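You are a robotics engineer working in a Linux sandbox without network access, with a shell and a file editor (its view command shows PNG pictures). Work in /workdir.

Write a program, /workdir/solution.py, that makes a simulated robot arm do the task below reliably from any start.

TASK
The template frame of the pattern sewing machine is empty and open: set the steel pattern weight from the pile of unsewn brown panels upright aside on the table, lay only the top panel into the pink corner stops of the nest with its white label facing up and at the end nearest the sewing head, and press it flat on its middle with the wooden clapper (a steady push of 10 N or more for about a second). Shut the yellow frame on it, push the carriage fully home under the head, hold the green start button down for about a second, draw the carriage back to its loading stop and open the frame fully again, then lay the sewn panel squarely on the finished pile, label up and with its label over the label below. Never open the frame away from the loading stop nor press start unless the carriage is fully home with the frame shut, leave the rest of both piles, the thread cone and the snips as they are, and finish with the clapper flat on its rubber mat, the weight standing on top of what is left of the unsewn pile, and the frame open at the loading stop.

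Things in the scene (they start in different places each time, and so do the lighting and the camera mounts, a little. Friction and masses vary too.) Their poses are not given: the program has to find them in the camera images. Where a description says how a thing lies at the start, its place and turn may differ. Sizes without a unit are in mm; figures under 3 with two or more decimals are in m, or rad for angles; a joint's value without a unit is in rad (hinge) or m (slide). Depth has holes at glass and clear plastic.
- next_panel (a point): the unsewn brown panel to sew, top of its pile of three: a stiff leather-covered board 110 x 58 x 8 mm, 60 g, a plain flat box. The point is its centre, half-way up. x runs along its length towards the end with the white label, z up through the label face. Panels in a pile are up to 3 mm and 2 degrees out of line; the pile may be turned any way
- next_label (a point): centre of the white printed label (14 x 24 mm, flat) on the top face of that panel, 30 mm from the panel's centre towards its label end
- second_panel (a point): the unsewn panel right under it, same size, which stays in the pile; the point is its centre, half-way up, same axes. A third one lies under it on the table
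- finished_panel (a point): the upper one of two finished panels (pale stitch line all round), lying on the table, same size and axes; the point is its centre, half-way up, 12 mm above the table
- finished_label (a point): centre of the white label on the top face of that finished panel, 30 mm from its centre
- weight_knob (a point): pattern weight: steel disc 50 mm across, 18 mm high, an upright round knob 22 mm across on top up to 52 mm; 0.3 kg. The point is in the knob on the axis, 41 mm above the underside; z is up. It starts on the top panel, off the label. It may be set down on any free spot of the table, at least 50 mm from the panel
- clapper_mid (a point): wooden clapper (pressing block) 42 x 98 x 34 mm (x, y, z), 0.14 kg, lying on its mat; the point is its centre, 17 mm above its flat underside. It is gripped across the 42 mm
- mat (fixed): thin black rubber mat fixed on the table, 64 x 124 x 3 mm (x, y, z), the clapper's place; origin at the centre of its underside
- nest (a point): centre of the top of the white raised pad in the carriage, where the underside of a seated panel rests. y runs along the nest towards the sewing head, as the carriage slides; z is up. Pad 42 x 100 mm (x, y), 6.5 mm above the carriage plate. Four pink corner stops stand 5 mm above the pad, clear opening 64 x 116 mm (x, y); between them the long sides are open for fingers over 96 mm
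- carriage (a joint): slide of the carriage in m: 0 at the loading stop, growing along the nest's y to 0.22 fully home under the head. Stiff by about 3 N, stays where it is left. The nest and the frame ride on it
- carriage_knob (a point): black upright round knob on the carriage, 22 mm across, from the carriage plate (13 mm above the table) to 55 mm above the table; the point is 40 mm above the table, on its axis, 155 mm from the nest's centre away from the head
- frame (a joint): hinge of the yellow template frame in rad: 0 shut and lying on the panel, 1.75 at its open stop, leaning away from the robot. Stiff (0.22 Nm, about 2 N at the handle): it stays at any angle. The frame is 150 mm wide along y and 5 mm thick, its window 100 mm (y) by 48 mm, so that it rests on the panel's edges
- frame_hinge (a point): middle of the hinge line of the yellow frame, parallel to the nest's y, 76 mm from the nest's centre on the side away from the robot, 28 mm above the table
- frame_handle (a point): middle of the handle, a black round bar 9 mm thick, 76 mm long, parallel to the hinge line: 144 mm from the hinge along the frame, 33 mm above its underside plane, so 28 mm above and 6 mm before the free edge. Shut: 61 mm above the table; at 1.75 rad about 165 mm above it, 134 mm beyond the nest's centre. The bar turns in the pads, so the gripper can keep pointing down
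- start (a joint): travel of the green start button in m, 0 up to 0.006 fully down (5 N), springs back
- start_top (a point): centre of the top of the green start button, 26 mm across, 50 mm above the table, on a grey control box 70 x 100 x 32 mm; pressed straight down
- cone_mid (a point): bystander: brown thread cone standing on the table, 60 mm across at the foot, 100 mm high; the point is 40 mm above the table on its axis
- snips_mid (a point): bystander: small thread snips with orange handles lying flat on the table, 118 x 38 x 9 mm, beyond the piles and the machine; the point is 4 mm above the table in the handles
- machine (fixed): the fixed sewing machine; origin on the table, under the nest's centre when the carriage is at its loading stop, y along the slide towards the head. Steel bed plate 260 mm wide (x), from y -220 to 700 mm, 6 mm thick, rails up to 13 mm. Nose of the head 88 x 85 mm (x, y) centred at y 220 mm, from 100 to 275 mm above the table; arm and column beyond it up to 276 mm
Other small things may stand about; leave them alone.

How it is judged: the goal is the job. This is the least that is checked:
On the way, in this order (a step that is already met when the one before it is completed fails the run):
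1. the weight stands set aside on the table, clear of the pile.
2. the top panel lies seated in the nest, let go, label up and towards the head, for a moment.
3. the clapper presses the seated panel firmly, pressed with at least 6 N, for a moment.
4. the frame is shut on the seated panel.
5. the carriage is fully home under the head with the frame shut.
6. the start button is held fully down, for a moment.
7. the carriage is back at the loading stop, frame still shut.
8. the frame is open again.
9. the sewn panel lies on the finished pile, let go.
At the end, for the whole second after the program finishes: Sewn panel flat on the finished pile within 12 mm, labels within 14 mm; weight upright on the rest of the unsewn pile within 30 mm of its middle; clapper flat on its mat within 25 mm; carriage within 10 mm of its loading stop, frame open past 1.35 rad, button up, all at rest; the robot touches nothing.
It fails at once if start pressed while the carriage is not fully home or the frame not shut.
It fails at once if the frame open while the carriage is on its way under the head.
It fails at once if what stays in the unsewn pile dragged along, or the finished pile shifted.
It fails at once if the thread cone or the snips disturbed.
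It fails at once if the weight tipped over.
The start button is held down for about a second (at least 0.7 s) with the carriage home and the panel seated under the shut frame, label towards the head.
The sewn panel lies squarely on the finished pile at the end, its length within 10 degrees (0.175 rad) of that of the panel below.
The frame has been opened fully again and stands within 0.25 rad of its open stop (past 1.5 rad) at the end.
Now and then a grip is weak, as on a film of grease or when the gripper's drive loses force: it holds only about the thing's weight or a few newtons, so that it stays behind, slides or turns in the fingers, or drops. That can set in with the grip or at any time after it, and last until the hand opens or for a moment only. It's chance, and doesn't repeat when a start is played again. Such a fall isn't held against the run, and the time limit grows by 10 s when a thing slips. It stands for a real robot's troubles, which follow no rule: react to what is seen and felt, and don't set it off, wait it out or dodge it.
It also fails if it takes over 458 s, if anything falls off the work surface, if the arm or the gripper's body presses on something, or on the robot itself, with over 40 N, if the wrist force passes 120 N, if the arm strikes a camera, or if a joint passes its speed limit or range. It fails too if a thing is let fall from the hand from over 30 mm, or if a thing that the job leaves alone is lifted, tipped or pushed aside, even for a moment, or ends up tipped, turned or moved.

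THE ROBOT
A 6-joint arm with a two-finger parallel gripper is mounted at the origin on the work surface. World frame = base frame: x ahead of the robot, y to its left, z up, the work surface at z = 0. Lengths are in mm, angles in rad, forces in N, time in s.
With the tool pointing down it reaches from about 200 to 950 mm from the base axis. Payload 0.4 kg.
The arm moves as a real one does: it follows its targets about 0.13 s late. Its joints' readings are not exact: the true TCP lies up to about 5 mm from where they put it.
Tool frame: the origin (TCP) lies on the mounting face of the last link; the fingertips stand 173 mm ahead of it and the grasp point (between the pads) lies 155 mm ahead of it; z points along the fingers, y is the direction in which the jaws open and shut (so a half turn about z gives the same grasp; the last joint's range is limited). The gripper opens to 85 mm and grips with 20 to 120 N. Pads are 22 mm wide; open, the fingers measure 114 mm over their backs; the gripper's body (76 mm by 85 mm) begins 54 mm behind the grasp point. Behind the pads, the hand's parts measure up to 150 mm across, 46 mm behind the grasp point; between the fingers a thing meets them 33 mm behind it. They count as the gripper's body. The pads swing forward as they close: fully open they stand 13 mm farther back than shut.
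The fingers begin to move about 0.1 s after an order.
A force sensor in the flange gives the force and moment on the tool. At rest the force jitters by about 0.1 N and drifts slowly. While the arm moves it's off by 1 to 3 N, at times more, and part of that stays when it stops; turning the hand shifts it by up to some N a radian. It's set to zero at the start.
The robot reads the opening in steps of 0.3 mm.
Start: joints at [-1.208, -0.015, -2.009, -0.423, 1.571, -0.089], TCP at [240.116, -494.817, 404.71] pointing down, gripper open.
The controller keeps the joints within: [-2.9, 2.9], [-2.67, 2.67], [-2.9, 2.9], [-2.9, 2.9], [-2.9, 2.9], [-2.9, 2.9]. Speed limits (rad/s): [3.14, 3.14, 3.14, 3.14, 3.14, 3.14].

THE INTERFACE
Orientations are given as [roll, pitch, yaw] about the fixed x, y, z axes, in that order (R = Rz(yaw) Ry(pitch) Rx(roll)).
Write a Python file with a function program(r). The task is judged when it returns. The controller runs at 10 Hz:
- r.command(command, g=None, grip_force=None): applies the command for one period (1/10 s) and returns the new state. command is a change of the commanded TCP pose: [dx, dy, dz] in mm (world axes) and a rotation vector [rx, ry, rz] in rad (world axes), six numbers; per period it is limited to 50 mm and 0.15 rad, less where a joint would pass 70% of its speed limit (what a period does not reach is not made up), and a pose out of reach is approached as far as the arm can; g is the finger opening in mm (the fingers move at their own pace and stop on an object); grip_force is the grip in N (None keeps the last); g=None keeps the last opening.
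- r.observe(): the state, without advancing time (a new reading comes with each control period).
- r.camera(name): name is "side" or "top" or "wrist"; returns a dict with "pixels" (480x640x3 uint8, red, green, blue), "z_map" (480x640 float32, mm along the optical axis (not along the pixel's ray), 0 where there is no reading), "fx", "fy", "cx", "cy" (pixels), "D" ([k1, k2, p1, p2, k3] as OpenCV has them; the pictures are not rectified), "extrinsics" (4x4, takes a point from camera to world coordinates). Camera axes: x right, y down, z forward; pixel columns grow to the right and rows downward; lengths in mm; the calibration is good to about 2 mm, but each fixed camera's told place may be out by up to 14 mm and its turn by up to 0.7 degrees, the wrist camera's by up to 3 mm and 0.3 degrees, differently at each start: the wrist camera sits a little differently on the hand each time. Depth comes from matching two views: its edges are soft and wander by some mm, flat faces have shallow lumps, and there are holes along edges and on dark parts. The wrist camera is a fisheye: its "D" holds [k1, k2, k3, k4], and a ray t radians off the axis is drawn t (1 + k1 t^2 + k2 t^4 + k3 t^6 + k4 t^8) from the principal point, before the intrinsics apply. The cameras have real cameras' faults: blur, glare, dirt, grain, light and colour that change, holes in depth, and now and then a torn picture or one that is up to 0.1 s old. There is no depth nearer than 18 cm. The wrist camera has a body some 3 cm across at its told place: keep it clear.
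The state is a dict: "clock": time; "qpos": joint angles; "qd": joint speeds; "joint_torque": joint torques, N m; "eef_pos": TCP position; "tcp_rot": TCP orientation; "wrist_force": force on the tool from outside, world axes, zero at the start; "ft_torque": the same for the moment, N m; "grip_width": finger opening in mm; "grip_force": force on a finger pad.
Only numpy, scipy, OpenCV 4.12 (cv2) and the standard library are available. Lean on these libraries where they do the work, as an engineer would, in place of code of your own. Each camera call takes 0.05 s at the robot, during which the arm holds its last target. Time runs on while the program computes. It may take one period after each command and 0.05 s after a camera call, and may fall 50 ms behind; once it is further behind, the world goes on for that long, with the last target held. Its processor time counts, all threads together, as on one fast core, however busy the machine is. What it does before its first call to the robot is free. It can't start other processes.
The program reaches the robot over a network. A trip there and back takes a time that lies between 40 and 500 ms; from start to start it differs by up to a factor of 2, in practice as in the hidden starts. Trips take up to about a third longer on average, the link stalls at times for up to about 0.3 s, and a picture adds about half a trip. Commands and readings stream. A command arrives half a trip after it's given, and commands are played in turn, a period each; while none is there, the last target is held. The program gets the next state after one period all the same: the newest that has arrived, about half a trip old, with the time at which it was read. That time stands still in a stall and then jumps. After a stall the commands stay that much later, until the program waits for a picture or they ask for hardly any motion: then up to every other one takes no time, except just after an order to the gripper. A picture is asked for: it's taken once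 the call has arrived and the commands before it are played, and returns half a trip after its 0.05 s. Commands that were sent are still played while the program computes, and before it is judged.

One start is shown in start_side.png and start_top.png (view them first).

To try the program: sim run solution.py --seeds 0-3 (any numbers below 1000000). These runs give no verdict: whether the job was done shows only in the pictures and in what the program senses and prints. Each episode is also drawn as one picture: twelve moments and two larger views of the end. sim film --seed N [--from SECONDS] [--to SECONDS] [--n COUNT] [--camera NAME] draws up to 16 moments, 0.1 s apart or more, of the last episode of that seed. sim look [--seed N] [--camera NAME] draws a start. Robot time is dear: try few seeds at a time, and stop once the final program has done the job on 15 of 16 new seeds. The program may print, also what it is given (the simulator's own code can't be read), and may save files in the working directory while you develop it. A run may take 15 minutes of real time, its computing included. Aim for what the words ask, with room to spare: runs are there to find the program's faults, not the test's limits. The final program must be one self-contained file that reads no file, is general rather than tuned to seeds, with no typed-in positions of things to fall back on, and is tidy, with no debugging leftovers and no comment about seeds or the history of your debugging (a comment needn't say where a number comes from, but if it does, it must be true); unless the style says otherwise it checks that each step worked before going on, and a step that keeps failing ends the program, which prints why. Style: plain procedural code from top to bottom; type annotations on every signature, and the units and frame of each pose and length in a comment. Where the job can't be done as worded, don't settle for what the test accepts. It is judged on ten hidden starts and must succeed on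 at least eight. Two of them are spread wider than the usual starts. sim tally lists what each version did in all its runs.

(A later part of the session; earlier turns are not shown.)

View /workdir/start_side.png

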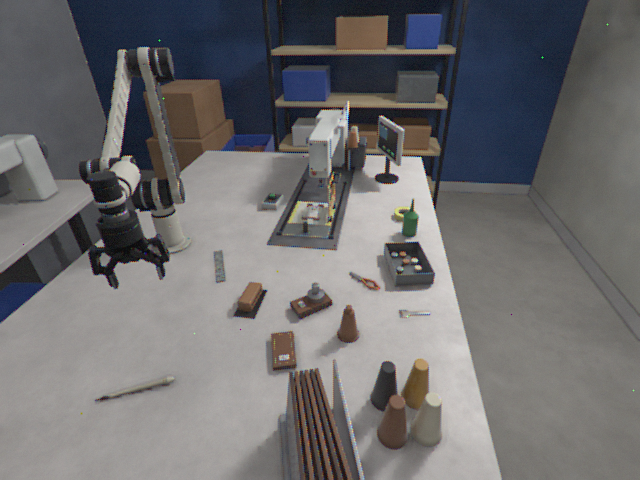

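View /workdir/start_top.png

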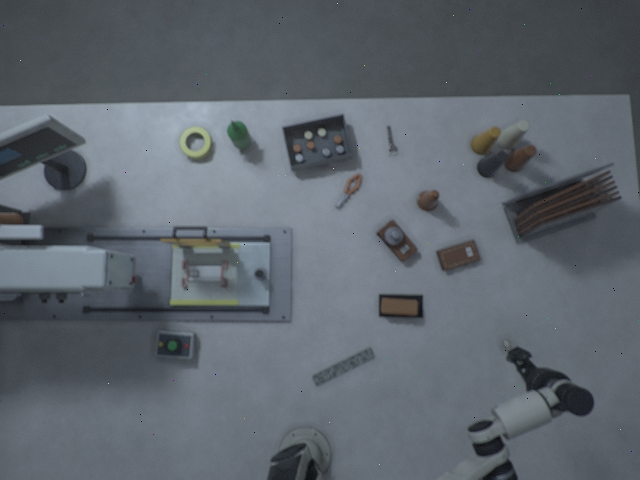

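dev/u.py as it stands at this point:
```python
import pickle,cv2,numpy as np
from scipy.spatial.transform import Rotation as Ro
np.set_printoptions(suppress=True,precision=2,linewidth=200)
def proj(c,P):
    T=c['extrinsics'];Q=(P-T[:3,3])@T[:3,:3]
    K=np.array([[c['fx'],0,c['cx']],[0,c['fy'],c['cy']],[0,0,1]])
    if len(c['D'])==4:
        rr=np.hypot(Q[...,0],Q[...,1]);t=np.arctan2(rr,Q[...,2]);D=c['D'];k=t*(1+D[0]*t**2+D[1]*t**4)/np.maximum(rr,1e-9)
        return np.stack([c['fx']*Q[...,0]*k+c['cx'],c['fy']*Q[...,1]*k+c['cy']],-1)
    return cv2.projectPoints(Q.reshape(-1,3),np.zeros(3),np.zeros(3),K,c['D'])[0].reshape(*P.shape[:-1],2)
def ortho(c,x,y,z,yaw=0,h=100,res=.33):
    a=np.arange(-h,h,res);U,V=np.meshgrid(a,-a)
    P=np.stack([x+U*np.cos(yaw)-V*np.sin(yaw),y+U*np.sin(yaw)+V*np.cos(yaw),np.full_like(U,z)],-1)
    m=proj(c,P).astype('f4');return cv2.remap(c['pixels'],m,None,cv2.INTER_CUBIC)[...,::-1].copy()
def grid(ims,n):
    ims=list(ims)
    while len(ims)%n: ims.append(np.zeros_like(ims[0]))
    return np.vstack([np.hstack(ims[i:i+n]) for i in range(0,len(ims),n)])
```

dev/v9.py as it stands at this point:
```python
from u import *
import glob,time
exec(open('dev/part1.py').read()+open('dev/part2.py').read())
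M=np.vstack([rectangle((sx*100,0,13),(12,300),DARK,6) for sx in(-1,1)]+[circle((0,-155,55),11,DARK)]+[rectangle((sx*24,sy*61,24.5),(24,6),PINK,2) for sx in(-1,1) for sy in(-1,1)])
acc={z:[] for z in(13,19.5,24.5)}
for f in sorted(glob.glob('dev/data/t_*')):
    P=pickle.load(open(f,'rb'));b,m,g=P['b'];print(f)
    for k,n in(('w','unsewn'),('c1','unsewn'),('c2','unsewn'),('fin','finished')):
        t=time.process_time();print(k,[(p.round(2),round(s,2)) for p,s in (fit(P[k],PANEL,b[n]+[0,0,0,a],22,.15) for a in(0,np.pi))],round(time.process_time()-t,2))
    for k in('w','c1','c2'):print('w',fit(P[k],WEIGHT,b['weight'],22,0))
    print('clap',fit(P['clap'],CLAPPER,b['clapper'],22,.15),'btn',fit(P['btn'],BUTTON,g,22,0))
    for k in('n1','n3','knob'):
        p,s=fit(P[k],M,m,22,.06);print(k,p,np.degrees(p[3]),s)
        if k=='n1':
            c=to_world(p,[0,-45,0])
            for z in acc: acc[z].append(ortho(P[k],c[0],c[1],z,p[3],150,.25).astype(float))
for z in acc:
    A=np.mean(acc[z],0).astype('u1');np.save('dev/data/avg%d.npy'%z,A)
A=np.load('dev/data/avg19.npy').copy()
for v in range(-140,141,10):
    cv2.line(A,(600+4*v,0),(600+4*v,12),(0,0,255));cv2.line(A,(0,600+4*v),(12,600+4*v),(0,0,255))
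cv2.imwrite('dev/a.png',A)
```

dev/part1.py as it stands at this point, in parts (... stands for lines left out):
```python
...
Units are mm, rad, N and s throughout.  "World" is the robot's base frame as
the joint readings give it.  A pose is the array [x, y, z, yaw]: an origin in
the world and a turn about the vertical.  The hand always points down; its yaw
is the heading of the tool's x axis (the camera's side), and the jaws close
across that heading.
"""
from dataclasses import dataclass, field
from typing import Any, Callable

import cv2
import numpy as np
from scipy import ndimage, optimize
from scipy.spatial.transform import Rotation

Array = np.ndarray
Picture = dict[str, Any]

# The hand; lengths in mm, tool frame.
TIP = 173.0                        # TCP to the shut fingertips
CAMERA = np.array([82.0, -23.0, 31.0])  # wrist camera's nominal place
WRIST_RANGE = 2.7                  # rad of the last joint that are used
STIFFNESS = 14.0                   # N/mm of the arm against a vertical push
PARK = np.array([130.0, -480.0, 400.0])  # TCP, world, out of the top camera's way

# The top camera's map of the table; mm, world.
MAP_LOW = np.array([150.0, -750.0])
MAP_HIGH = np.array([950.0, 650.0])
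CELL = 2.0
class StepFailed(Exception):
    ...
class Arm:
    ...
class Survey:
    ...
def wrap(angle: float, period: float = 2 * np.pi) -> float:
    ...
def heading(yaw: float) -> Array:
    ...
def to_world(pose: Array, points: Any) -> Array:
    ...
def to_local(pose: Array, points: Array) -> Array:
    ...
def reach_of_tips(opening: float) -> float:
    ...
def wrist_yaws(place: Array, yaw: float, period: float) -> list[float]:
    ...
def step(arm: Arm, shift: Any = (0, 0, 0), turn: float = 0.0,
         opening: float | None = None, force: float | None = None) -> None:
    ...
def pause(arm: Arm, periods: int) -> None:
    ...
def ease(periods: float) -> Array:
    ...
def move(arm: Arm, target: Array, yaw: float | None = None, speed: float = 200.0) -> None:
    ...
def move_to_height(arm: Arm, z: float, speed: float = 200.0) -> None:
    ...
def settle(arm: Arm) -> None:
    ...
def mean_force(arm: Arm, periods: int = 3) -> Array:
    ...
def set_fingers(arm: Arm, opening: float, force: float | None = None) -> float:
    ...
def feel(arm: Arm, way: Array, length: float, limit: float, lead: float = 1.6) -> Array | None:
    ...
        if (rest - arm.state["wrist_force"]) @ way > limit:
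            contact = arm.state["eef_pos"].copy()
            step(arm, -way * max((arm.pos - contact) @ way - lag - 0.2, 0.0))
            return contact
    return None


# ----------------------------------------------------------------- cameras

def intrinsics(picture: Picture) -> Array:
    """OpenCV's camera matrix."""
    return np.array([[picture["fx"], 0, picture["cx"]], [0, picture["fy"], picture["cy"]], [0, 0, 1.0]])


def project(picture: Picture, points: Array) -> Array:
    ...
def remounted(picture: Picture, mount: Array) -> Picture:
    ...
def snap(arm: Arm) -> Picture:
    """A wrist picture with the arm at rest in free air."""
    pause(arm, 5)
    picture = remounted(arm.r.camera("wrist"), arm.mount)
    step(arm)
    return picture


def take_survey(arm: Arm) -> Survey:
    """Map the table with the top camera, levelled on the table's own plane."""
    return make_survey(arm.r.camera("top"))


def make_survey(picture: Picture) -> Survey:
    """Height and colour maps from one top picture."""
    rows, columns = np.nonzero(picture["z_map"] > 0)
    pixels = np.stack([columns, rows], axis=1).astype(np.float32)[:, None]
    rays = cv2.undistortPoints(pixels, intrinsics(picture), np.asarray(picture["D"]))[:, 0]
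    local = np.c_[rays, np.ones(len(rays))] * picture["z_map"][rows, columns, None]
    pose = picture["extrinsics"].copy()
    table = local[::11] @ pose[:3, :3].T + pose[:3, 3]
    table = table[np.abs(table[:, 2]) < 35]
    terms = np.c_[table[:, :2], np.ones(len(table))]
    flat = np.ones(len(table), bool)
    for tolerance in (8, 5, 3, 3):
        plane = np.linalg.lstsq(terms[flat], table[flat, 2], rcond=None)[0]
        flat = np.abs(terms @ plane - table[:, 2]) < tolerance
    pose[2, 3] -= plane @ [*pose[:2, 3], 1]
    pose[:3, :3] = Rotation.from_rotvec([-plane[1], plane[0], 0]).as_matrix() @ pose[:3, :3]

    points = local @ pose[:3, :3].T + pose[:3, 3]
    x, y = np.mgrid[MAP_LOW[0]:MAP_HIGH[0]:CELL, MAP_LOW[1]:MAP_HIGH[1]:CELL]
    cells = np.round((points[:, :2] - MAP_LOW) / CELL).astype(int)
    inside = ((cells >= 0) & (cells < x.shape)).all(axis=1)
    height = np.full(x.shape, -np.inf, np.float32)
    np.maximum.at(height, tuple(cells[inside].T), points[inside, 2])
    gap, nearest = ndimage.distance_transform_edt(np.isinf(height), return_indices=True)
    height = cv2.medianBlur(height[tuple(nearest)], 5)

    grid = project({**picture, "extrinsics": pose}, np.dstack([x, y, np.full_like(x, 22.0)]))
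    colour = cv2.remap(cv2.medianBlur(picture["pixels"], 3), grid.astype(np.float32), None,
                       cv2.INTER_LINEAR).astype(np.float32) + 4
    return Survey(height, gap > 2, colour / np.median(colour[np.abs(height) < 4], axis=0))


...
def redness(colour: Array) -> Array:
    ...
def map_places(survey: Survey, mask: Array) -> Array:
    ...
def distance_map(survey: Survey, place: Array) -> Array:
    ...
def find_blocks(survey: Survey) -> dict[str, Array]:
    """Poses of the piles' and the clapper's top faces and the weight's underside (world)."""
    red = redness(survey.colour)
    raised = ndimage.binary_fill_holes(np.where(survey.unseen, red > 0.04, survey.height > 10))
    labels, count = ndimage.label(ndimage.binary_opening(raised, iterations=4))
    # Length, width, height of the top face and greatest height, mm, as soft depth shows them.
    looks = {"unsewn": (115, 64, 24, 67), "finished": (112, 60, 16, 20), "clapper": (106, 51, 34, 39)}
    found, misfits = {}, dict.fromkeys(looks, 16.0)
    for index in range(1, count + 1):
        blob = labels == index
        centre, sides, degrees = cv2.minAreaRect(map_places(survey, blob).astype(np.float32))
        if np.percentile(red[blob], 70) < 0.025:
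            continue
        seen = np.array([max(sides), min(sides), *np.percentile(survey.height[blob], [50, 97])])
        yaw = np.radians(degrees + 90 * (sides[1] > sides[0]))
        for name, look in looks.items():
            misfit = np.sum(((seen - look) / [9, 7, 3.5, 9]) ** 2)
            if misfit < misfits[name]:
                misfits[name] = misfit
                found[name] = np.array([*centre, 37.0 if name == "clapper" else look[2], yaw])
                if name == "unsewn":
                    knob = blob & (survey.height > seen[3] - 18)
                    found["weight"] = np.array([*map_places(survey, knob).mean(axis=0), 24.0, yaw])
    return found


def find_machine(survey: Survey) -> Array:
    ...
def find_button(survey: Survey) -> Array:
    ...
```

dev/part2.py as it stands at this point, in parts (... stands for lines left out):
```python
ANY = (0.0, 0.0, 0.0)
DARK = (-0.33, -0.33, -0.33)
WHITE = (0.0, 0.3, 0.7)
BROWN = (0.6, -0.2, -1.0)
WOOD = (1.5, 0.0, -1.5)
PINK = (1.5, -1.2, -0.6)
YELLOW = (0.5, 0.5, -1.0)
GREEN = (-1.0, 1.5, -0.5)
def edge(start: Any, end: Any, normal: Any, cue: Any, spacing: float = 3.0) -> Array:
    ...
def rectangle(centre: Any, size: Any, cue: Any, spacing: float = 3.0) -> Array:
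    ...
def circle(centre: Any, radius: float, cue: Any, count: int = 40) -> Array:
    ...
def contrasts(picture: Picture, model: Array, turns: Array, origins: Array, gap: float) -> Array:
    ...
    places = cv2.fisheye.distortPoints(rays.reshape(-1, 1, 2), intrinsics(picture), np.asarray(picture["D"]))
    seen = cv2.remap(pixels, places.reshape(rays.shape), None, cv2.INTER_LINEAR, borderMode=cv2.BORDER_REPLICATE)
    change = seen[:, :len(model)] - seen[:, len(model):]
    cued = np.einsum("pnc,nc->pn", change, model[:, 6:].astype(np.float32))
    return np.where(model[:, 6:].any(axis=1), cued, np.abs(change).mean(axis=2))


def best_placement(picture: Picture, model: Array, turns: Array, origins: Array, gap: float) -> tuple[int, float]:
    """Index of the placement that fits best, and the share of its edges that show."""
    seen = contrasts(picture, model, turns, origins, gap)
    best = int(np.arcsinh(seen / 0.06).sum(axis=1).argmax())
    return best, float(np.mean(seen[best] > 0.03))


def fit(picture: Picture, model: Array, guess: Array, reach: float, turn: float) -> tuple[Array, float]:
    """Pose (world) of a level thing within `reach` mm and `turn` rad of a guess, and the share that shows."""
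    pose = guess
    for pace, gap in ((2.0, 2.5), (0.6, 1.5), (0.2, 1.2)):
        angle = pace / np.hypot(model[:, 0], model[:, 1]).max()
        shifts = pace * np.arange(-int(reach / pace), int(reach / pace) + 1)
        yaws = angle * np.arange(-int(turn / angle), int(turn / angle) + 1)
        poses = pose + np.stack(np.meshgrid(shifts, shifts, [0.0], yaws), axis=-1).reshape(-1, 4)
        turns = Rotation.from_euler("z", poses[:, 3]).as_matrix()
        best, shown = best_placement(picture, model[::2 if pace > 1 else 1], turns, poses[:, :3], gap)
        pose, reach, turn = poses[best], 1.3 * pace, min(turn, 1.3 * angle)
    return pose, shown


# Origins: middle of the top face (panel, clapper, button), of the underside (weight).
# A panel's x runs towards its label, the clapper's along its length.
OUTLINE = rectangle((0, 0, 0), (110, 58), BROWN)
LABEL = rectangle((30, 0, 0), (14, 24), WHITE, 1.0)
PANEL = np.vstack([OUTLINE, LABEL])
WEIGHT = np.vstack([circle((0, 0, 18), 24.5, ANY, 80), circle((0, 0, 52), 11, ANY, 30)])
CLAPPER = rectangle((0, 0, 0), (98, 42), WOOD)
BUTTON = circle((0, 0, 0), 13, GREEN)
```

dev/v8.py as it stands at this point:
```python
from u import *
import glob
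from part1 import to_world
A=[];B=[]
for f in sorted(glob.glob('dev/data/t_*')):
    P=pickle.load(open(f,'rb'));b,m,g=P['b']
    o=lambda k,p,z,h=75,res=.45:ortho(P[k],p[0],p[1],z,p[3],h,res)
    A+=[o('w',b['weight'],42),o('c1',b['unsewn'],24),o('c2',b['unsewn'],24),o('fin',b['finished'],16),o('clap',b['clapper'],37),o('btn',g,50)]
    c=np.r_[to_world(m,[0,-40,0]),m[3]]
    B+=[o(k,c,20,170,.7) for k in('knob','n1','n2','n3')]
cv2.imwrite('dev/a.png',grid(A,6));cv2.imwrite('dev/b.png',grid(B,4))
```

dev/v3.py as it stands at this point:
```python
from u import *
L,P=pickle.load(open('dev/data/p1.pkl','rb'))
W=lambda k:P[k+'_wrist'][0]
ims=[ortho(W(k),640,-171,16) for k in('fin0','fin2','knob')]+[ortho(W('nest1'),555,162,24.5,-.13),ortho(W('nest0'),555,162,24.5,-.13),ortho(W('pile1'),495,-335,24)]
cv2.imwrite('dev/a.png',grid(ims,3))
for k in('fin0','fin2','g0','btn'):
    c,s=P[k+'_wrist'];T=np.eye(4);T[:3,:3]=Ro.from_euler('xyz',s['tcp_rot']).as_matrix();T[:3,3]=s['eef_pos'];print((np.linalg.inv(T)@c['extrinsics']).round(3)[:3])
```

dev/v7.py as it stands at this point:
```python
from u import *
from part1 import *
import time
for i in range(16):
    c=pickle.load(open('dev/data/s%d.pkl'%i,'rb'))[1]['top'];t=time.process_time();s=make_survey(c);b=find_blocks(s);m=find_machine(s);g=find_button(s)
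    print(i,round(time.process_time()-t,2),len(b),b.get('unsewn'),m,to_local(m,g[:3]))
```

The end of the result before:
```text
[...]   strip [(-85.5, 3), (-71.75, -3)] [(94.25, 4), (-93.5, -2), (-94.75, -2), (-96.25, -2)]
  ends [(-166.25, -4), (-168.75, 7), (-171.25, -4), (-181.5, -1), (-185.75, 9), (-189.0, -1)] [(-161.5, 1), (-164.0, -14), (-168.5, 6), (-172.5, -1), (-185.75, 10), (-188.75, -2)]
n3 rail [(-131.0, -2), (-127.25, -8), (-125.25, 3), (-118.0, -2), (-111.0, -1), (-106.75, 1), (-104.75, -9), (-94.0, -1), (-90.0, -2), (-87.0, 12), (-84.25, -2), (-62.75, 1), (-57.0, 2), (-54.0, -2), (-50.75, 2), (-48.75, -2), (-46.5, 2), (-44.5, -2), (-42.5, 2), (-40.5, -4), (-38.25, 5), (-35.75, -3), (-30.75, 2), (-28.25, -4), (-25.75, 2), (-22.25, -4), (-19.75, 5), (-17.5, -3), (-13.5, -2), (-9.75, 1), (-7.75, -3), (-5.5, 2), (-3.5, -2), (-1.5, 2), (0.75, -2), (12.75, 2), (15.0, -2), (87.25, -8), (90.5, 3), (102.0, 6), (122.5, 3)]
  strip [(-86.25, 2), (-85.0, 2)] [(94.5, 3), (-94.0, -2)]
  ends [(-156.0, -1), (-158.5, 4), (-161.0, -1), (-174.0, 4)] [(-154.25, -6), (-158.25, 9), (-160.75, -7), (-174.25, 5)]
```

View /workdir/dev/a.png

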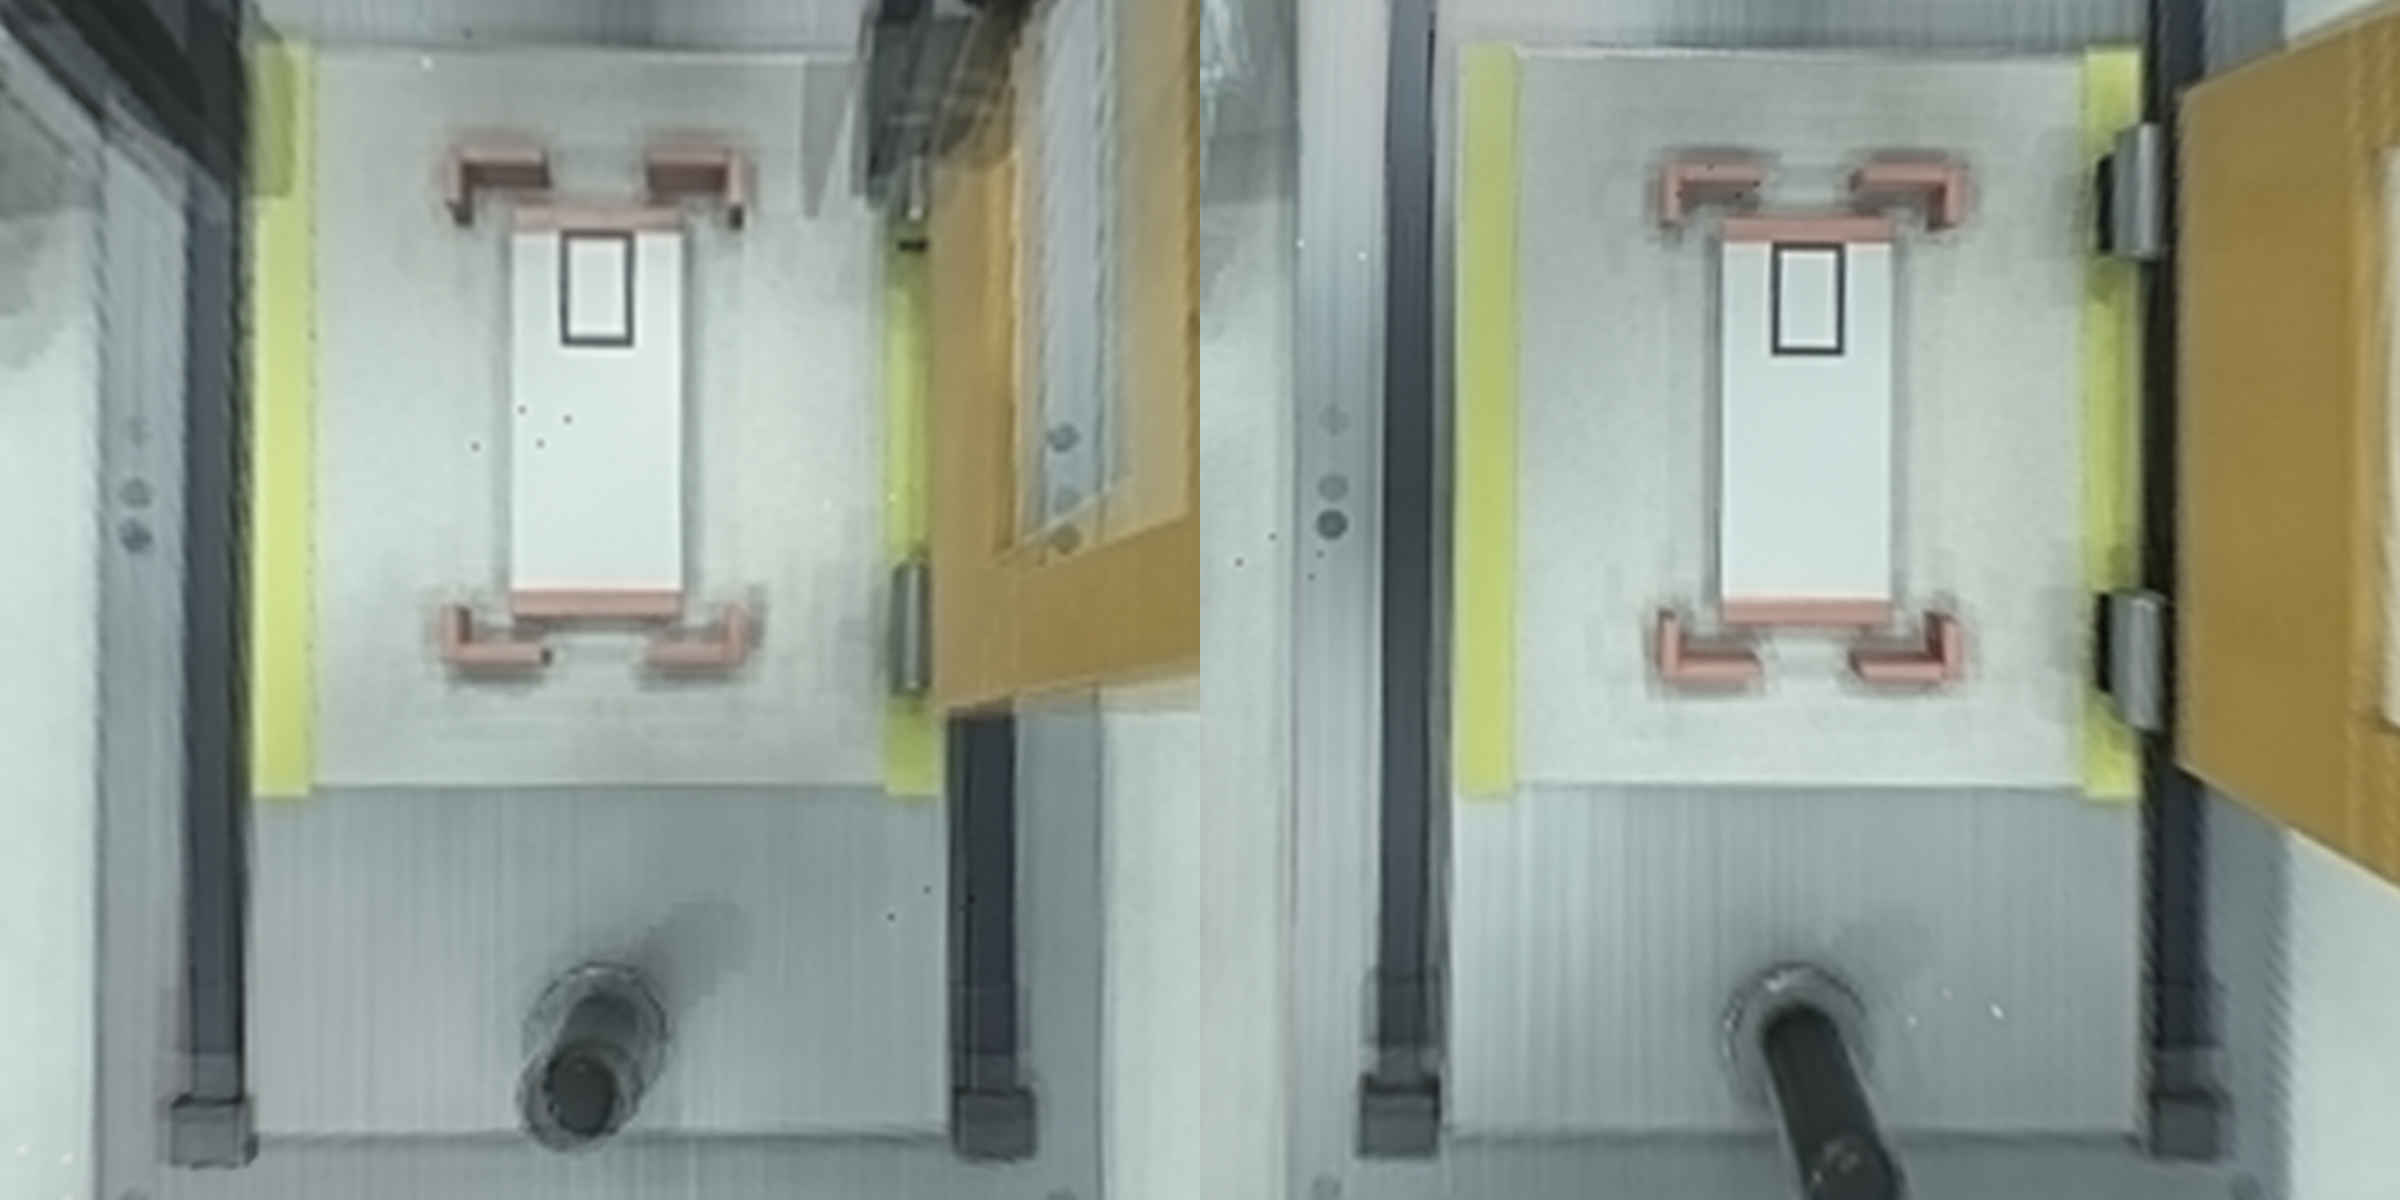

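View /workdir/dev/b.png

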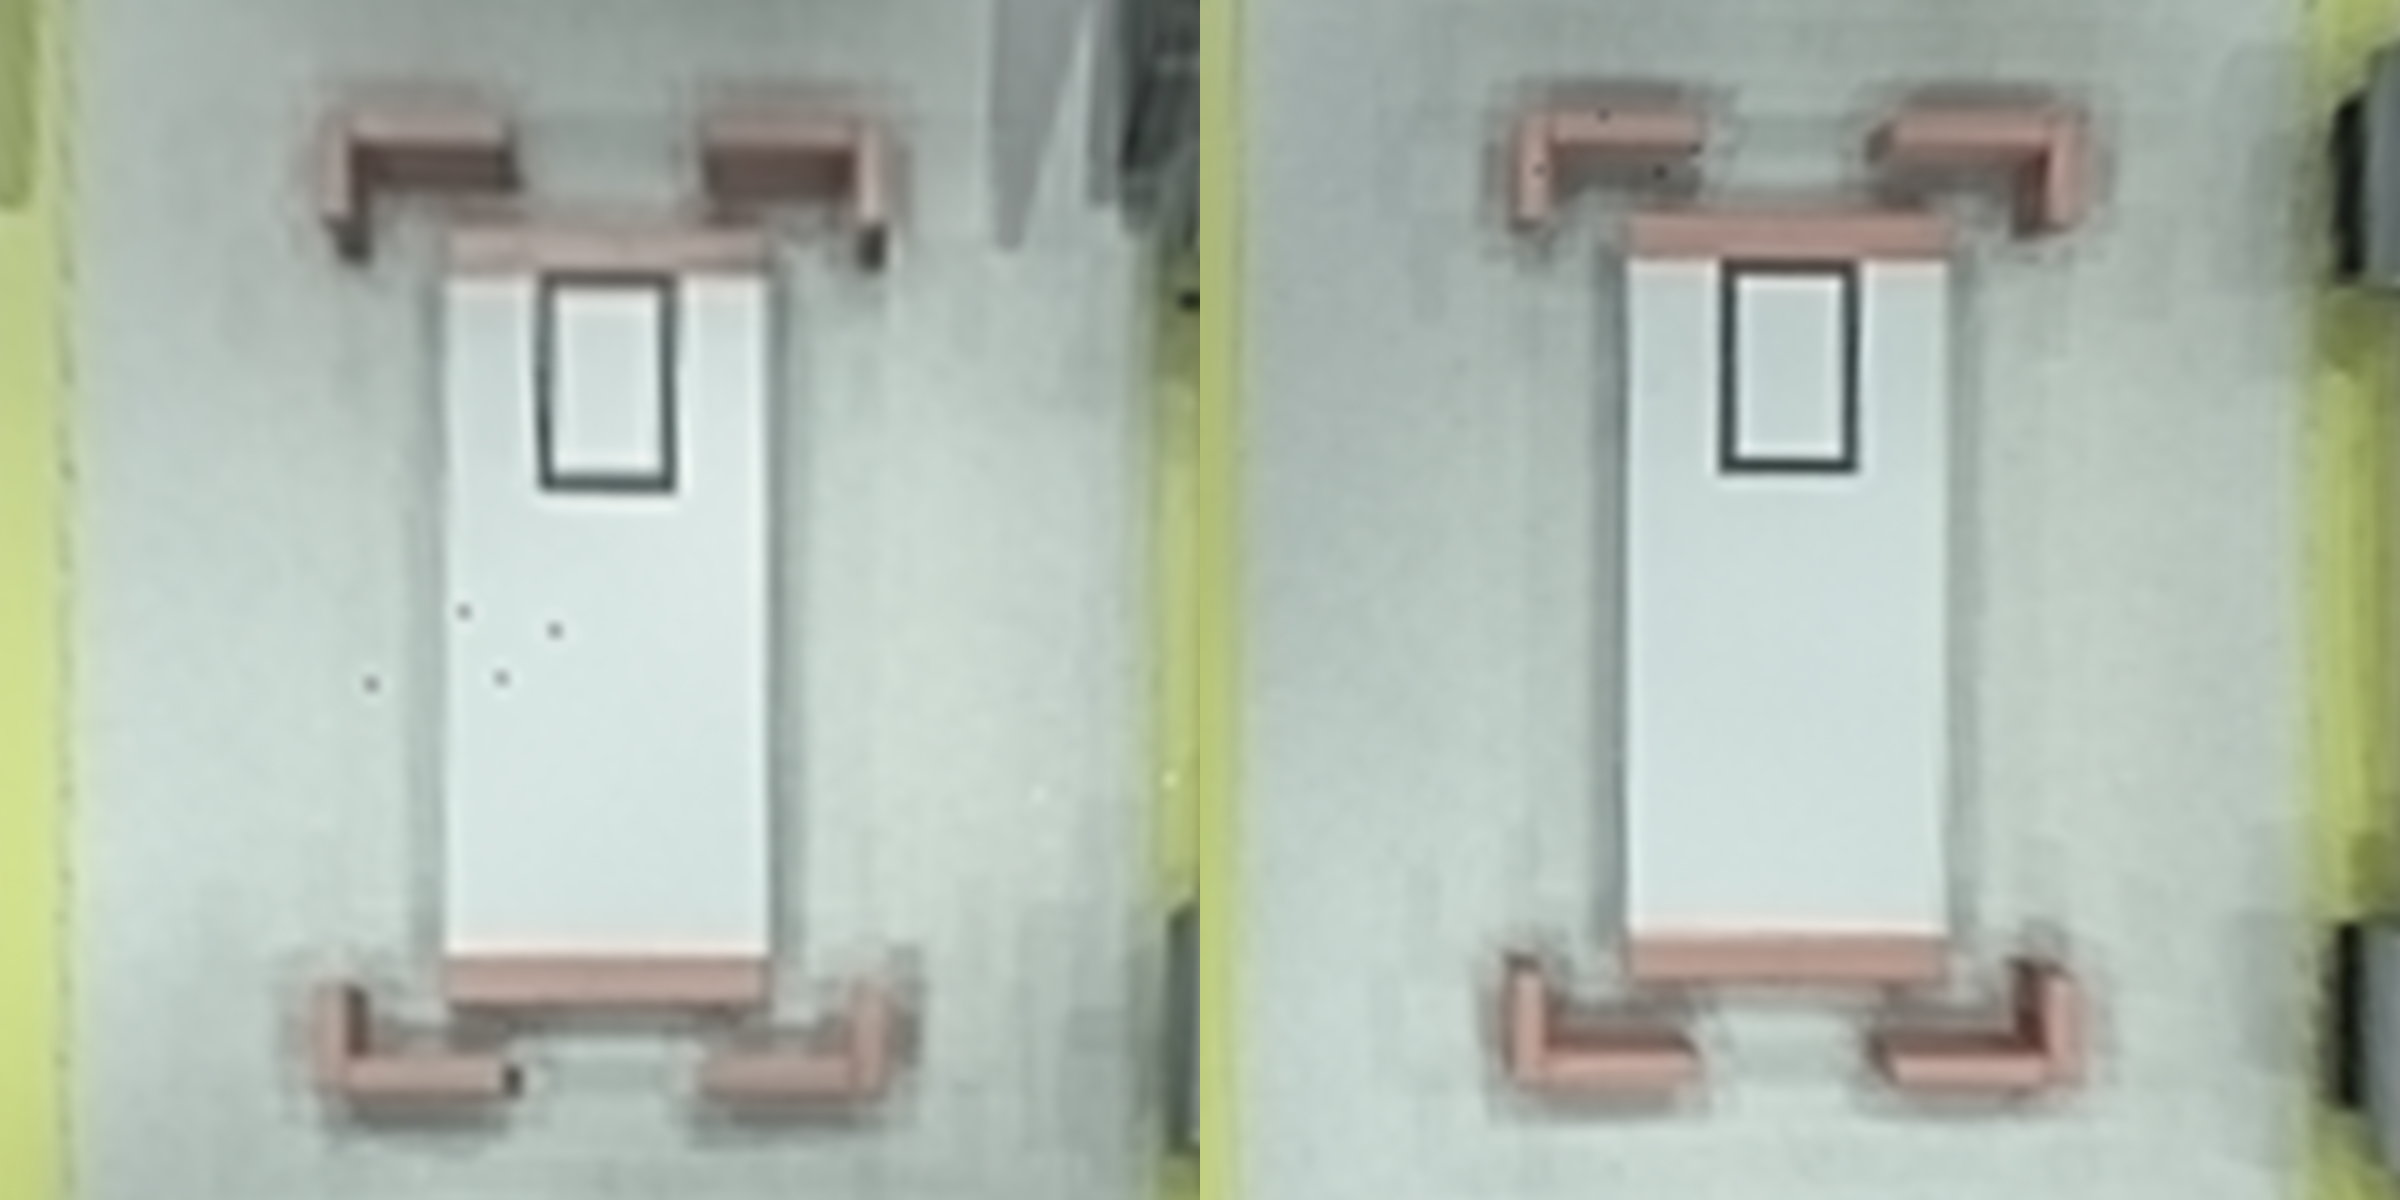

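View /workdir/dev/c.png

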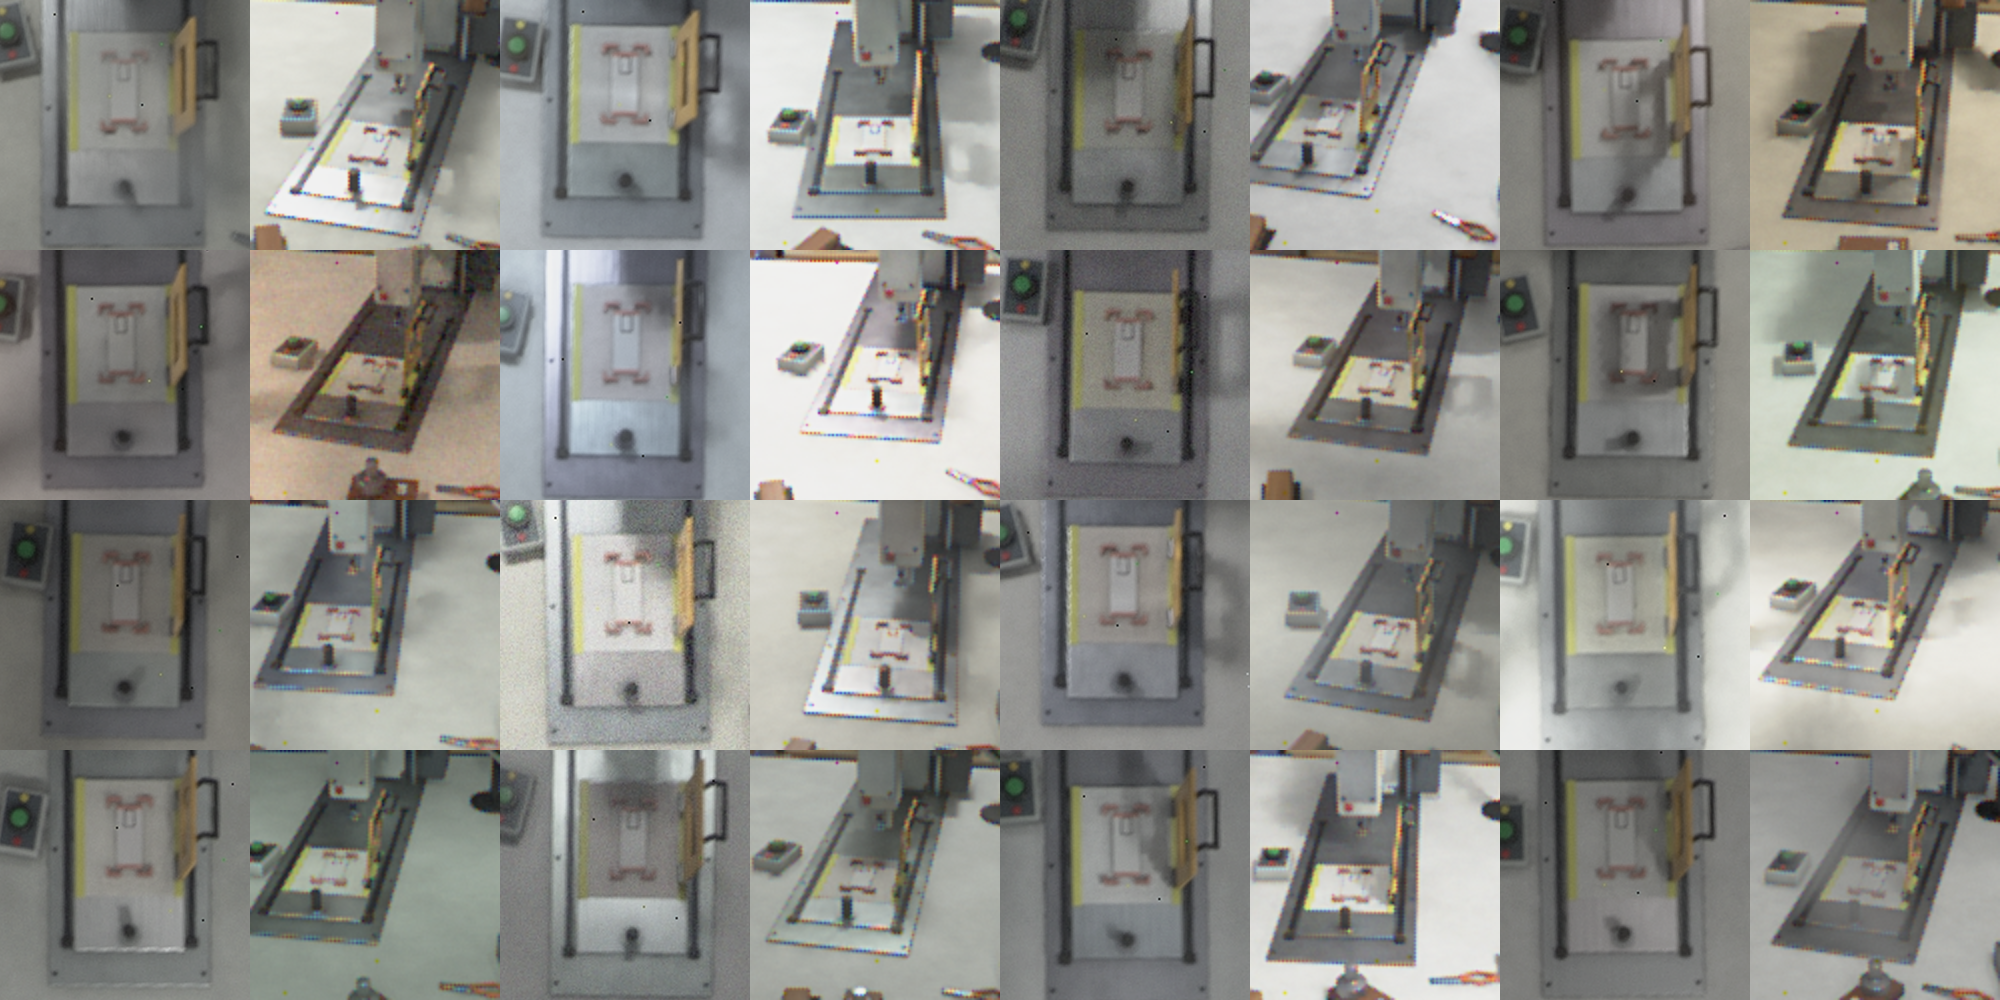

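```bash
cd /workdir; python3 - <<'E'
s=open('dev/part1.py').read()
s=s.replace("WRIST_RANGE = 2.7 ","WRIST_RANGE = 2.82")
a=s.index("def feel(");b=s.index("# ----------------------------------------------------------------- cameras")
s=s[:a]+'''def feel(arm: Arm, way: Array, brisk: float, slow: float, limit: float) -> Array | None:
    """Creep along a unit vector (world), `brisk` and then `slow` mm, until `limit` N push back.

    The target is kept within a short lead of the readings, which bounds the force
    whatever the link's delay.  Returns the TCP position read at the contact
    (mm, world), or None if nothing was met.
    """
    settle(arm)
    rest = mean_force(arm, 2)
    start = arm.pos @ way
    lag = (arm.pos - arm.state["eef_pos"]) @ way
    for _ in range(400):
        gone = arm.pos @ way - start
        ahead = (arm.pos - arm.state["eef_pos"]) @ way - lag
        if gone > brisk + slow - 0.01 and ahead < 0.5:
            break
        lead = np.clip(brisk - (gone - ahead), 1.5, 4.5)
        step(arm, way * min(np.clip(lead - ahead, 0.06, lead / 4), brisk + slow - gone))
        if (rest - arm.state["wrist_force"]) @ way > limit:
            contact = arm.state["eef_pos"].copy()
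            step(arm, -way * max((arm.pos - contact) @ way - lag - 0.2, 0.0))
            return contact
    return None


'''+s[b:]
s=s.replace('''    step(arm)
    return picture
''','''    step(arm)
    return picture
''')
s=s.replace('''"weight"] = np.array([*map_places(survey, knob).mean(axis=0), 24.0, yaw])''','''"weight"] = np.array([*map_places(survey, knob).mean(axis=0), 76.0, yaw])''')
s=s.replace("Poses of the piles' and the clapper's top faces and the weight's underside (world).","Poses (world) of the tops of both piles, the clapper and the weight, as far as they are seen.")
s=s.replace('''def take_survey(arm: Arm) -> Survey:
    """Map the table with the top camera, levelled on the table's own plane."""
    return make_survey(arm.r.camera("top"))


def make_survey(picture: Picture) -> Survey:
    """Height and colour maps from one top picture."""''','''def make_survey(picture: Picture) -> Survey:
    """Height and colour maps from a top picture, levelled on the table's own plane."""''')
s=s.replace("import Any, Callable","import Any")
s=s.replace('''STIFFNESS = 14.0 ''','''CRUISE = 290.0                     # TCP height at which the empty hand clears the things on the table
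DOWN = np.array([0.0, 0.0, -1.0])
TRIES = 4                          # of each step
STIFFNESS = 14.0 ''')
s+='''

def tallest(survey: Survey, start: Array, end: Array, radius: float) -> float:
    """Greatest height (mm) on the map within a radius (mm) of a straight way (world)."""
    way = np.zeros(survey.height.shape, np.uint8)
    ends = [tuple(int(cell) for cell in (place[:2] - survey.shift - MAP_LOW)[::-1] / CELL) for place in (start, end)]
    cv2.line(way, *ends, 1, int(2 * radius / CELL))
    return float(survey.height[way > 0].max(initial=0.0))


def free_spot(survey: Survey, near: Array, room: float) -> Array:
    """The bare place on the table (mm, world) with `room` mm all round that is handiest to `near`."""
    grey = np.clip(survey.colour.mean(axis=2) * 128, 0, 255).astype(np.uint8)
    stands_out = np.abs(grey / np.maximum(cv2.medianBlur(grey, 61), 1) - 1) > 0.2
    taken = ndimage.binary_opening(stands_out | (survey.height > 5.5) | (redness(survey.colour) > 0.04))
    from_base = distance_map(survey, np.zeros(2))
    free = (CELL * ndimage.distance_transform_edt(~taken) > room) & (from_base > 330) & (from_base < 720)
    spots = map_places(survey, free)[::7]
    if len(spots) == 0:
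        raise StepFailed("there is no free spot on the table")
    spots = spots[np.argsort(np.linalg.norm(spots - near[:2], axis=1))[:300:5]]
    return np.array([*min(spots, key=lambda spot: np.linalg.norm(spot - near[:2])
                          + 2 * tallest(survey, near, spot, 45)), 0.0])
'''
open('dev/part1.py','w').write(s)

s=open('dev/part2.py').read()
s=s[:s.index("def best_placement")]+'''def best_placement(picture: Picture, model: Array, turns: Array, origins: Array, gap: float) -> tuple[int, float]:
    """Index of the placement that fits best, and the share of its edges that show."""
    seen = np.vstack([contrasts(picture, model, turns[first:first + 8000], origins[first:first + 8000], gap)
                      for first in range(0, len(turns), 8000)])
    best = int(np.arcsinh(seen / 0.06).sum(axis=1).argmax())
    return best, float(np.mean(seen[best] > 0.03))


def fit(picture: Picture, model: Array, guess: Array, reach: float, turn: float) -> tuple[Array, float]:
    """Pose (world) of a level thing within `reach` mm and `turn` rad of a guess, and the share that shows."""
    pose = guess
    stages = [(4.0, 4.5, 3)] * (reach > 30) + [(2.0, 2.5, 2), (0.6, 1.5, 1), (0.2, 1.2, 1)]
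    for pace, gap, thinning in stages:
        angle = pace / np.hypot(model[:, 0], model[:, 1]).max()
        shifts = pace * np.arange(-int(reach / pace), int(reach / pace) + 1)
        yaws = angle * np.arange(-int(turn / angle), int(turn / angle) + 1)
        poses = pose + np.stack(np.meshgrid(shifts, shifts, [0.0], yaws), axis=-1).reshape(-1, 4)
        turns = Rotation.from_euler("z", poses[:, 3]).as_matrix()
        best, shown = best_placement(picture, model[::thinning], turns, poses[:, :3], gap)
        pose, reach, turn = poses[best], min(reach, 1.3 * pace), min(turn, 1.3 * angle)
    return pose, shown


@dataclass(frozen=True)
class Thing:
    """Something that is carried.  Its origin is the middle of its top; lengths in mm."""
    name: str
    model: Array
    width: float        # between the pads
    height: float
    radius: float       # of what it sweeps when it turns
    depth: float        # of the fingertips under its top when it is held
    opening: float      # of the fingers on the way to it
    grip: float         # N
    symmetry: float     # rad by which it may be turned and lie the same


# A panel's x runs towards its label, the clapper's along its length.
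LABEL = rectangle((30, 0, 0), (14, 24), WHITE, 1.0)
PANEL = Thing("panel", np.vstack([rectangle((0, 0, 0), (110, 58), BROWN), LABEL]),
              58, 8, 63, 6, 70, 40, 2 * np.pi)
CLAPPER = Thing("clapper", rectangle((0, 0, 0), (98, 42), WOOD), 42, 34, 54, 23, 57, 40, np.pi)
WEIGHT = Thing("weight", np.vstack([circle((0, 0, -34), 24.5, ANY, 80), circle((0, 0, 0), 11, ANY, 30)]),
               22, 52, 28, 25, 42, 30, np.pi / 6)
BUTTON = circle((0, 0, 0), 13, GREEN)

# The machine; mm.  The nest's frame has its origin on the table under the nest's centre
# and rides on the carriage; the bed's frame is the same with the carriage at its stop.
PAD_TOP = 19.5
STROKE = 220.0
KNOB = np.array([0.0, -155.0, 55.0])    # its top, nest's frame
HINGE = np.array([76.0, 0.0, 28.0])     # nest's frame
GATE = np.array([-80.0, -175.0, 0.0])   # nest's frame: here the hand may turn, clear of frame and head
FULLY_OPEN = 1.75                       # rad
KNOB_TOP = circle(KNOB, 11, DARK)
CARRIAGE = np.vstack(
    [rectangle((0, 30, PAD_TOP), (18, 28), DARK, 1.5), rectangle((0, 30, PAD_TOP), (14, 24), WHITE, 1.5),
     rectangle((-80, 0, 13), (14, 190), YELLOW, 5), KNOB_TOP]
    + [part for side in (-1, 1) for part in (
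        rectangle((0, 47 * side, PAD_TOP), (42, 6), PINK, 2),
        edge((21 * side, -44, PAD_TOP), (21 * side, 44, PAD_TOP), (side, 0, 0), WHITE),
        edge((104.5 * side, -135, 13), (104.5 * side, 40, 13), (side, 0, 0), DARK, 5))])
BED_END = np.vstack([edge((-125, -220, 6), (125, -220, 6), (0, -1, 0), ANY, 6)]
                    + [rectangle((98 * side, -147, 15), (20, 16), DARK, 1.5) for side in (-1, 1)])
# The yellow frame as it lies shut, from the middle of its hinge line.
BAR = np.array([-144.0, 0.0, 33.0])
FRAME = np.vstack(
    [rectangle((-78, 0, 2.5), (144, 150), YELLOW, 4), rectangle((-76, 0, 2.5), (48, 100), np.negative(YELLOW), 4)]
    + [edge(BAR + 4.5 * out - (0, 34, 0), BAR + 4.5 * out + (0, 34, 0), out, DARK, 2.5)
       for out in np.array([(1, 0, 0), (-1, 0, 0), (0, 0, 1), (0, 0, -1)])])


def slid(pose: Array, length: float) -> Array:
    """A pose of the machine moved by a length (mm) towards the head."""
    return np.append(to_world(pose, (0, length, 0)), pose[3])


def fit_slide(picture: Picture, model: Array, pose: Array, low: float, high: float) -> tuple[float, float]:
    """How far (mm, from low to high) along a pose's y a model lies, and the share that shows."""
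    slides = np.arange(low, high, 0.5)
    turns = np.tile(Rotation.from_euler("z", pose[3]).as_matrix(), (len(slides), 1, 1))
    best, shown = best_placement(picture, model, turns, to_world(pose, np.outer(slides, (0, 1, 0))), 1.8)
    return float(slides[best]), shown


def fit_frame(picture: Picture, nest: Array) -> tuple[float, float]:
    """The frame's angle (rad), and the share of it that shows."""
    angles = np.arange(-0.03, FULLY_OPEN + 0.05, 0.004)
    turns = Rotation.from_euler("ZY", np.c_[np.full_like(angles, nest[3]), angles]).as_matrix()
    best, shown = best_placement(picture, FRAME, turns, np.tile(to_world(nest, HINGE), (len(angles), 1)), 2.0)
    return float(np.clip(angles[best], 0.0, FULLY_OPEN)), shown


def fit_held_panel(picture: Picture, pinch: Array) -> tuple[float, float, float]:
    """Shift along its x (mm) and pitch (rad) of the held panel, and the share that shows.

    `pinch` is the pose (world) that the panel has if it has not moved in the fingers.
    """
    place = np.zeros(3)
    for shifts, pitches, sags, gap in ((np.arange(-24, 25, 2.0), np.arange(-0.7, 0.71, 0.035), [0.0], 2.0),
                                       (np.arange(-3, 3.1, 0.25), np.arange(-0.05, 0.051, 0.01), [0, 1.5, 3, 4.5], 1.0)):
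        places = place + np.stack(np.meshgrid(shifts, pitches, sags), axis=-1).reshape(-1, 3)
        turns = Rotation.from_euler("ZY", np.c_[np.full(len(places), pinch[3]), places[:, 1]]).as_matrix()
        origins = pinch[:3] + places[:, :1] * turns[:, :, 0] + places[:, 2:] * DOWN
        best, shown = best_placement(picture, PANEL.model, turns, origins, gap)
        place = places[best]
    return float(place[0]), float(place[1]), shown
'''
open('dev/part2.py','w').write(s)
E
cat > dev/v11.py <<'E'
from u import *
import glob,time
exec(open('dev/part1.py').read()+open('dev/part2.py').read())
def show(pic,m):
    p,s=fit(pic,CARRIAGE,m,24,.07);print(k,p,round(np.degrees(p[3]),2),round(s,2),'slide',fit_slide(pic,BED_END,p,-70,10),'frame',np.round(fit_frame(pic,p),3))
for f in sorted(glob.glob('dev/data/t_*')):
    P=pickle.load(open(f,'rb'));b,m,g=P['b'];print(f);sv=make_survey(P['top'])
    t=time.process_time();print(b['unsewn'],free_spot(sv,b['unsewn'],80),free_spot(sv,b['finished'],35),time.process_time()-t, sv.height[:60].max(1)[::5])
    for k in('n1','n3'):show(P[k],m)
L,P=pickle.load(open('dev/data/p1.pkl','rb'))
for k in('nest0','nest1','btn'):show(P[k+'_wrist'][0],np.array([558,162,0,-.1]))
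for i in range(16):
    c=pickle.load(open('dev/data/s%d.pkl'%i,'rb'))[1];s=make_survey(c['top']);m=find_machine(s);b=find_blocks(s)
    q=to_local(m,np.c_[map_places(s,s.height>140),s.height[s.height>140]]);q=q[(abs(q[:,1])<80)&(abs(q[:,1])>50)&(q[:,0]>0)&(q[:,0]<200)]
    print(i,np.median(np.arctan2(q[:,2]-28,76-q[:,0])).round(2),b['unsewn'],free_spot(s,b['unsewn'],80))
E
python3 dev/v11.py
```

```text
dev/data/t_456282.pkl
[ 595.93 -292.53   24.      1.01] [694.  54.   0.] [ 444. -460.    0.] 0.07814116699999984 [480.84 403.41 344.17 348.67 305.65   9.16   9.16  11.2    7.41  15.96  29.96  34.8 ]
n1 [460.2 283.4   0.   -0.1] -5.73 0.84 slide (-27.5, 0.9097744360902256) frame [1.52 0.58]
n3 [457.2  278.     0.    -0.09] -4.97 0.86 slide (-26.0, 0.9398496240601504) frame [1.53 0.57]
dev/data/t_460216.pkl
[ 421.97 -491.76   24.      1.79] [ 296. -468.    0.] [ 648. -272.    0.] 0.08185325700000012 [499.11 492.48 406.94 287.29 346.25 319.97   8.56   6.85   7.81   8.17  20.72  32.63]
n1 [447.4  217.6    0.    -0.09] -5.1 0.83 slide (-2.0, 0.8571428571428571) frame [1.59 0.55]
n3 [444.6  212.6    0.    -0.08] -4.76 0.88 slide (1.5, 0.9097744360902256) frame [1.62 0.53]
dev/data/t_504288.pkl
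[ 563.48 -159.69   24.      1.55] [ 678. -188.    0.] [ 434. -404.    0.] 0.07986531799999952 [491.99 407.94 344.47 350.03 340.3    9.23   6.62   8.11   8.92  11.51  12.2   16.25]
n1 [495.6  281.8    0.    -0.05] -2.9 0.9 slide (-29.0, 0.8721804511278195) frame [1.63 0.6 ]
n3 [497.   277.6    0.    -0.05] -3.11 0.87 slide (-26.5, 0.8947368421052632) frame [1.68 0.55]
dev/data/t_590202.pkl
[ 521.88 -474.09   24.      0.42] [ 256. -294.    0.] [ 626. -102.    0.] 0.07810833200000022 [496.24 495.87 404.57 343.29 349.88 342.95   8.37  10.53   9.01  12.27  13.77  10.49]
n1 [571.2  197.2    0.     0.05] 3.03 0.78 slide (-20.5, 0.8345864661654135) frame [1.66 0.57]
n3 [572.   194.     0.     0.05] 2.76 0.87 slide (-15.5, 0.8421052631578947) frame [1.67 0.56]
nest0 [539.4 165.6   0.   -0.1] -5.8 0.55 slide (-26.5, 0.8421052631578947) frame [1.63 0.58]
nest1 [539.8 165.    0.   -0.1] -5.66 0.48 slide (-25.0, 0.8421052631578947) frame [1.59 0.52]
btn [537.4  163.6    0.    -0.11] -6.35 0.74 slide (-24.0, 0.9323308270676691) frame [1.49 0.85]
0 1.68 [ 503.21 -342.28   24.      1.54] [ 622. -308.    0.]
1 1.67 [ 572.   -310.     24.      1.57] [ 456. -332.    0.]
2 1.66 [ 422.03 -492.15   24.      1.78] [ 338. -326.    0.]
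3 1.64 [ 411.65 -466.49   24.      1.45] [ 524. -488.    0.]
4 1.67 [ 571.78 -127.11   24.      0.02] [ 500. -308.    0.]
5 1.63 [ 418.07 -312.62   24.      2.64] [ 516. -424.    0.]
6 nan [ 435.   -484.     24.      2.36] [ 558. -434.    0.]
7 1.66 [ 653.27 -175.71   24.      2.63] [ 510. -116.    0.]
8 1.61 [ 368.37 -381.53   24.      1.23] [ 376. -528.    0.]
9 1.48 [ 520.45 -473.88   24.      0.4 ] [384.  14.   0.]
10 1.6 [ 625.47 -255.32   24.      1.35] [ 380. -170.    0.]
11 1.65 [ 599.1  -292.54   24.      1.02] [ 530. -188.    0.]
12 1.7 [ 561.48 -174.38   24.      0.82] [ 628. -274.    0.]
13 1.72 [ 561.92 -158.11   24.      1.52] [ 584. -308.    0.]
14 1.71 [ 562.56 -128.26   24.      2.53] [ 706. -132.    0.]
15 1.71 [ 594.6  -124.15   24.      1.02] [482. -70.   0.]
numpy/_core/fromnumeric.py:3860: RuntimeWarning: Mean of empty slice.
  return _methods._mean(a, axis=axis, dtype=dtype,
numpy/_core/_methods.py:144: RuntimeWarning: invalid value encountered in scalar divide
  ret = ret.dtype.type(ret / rcount)
```

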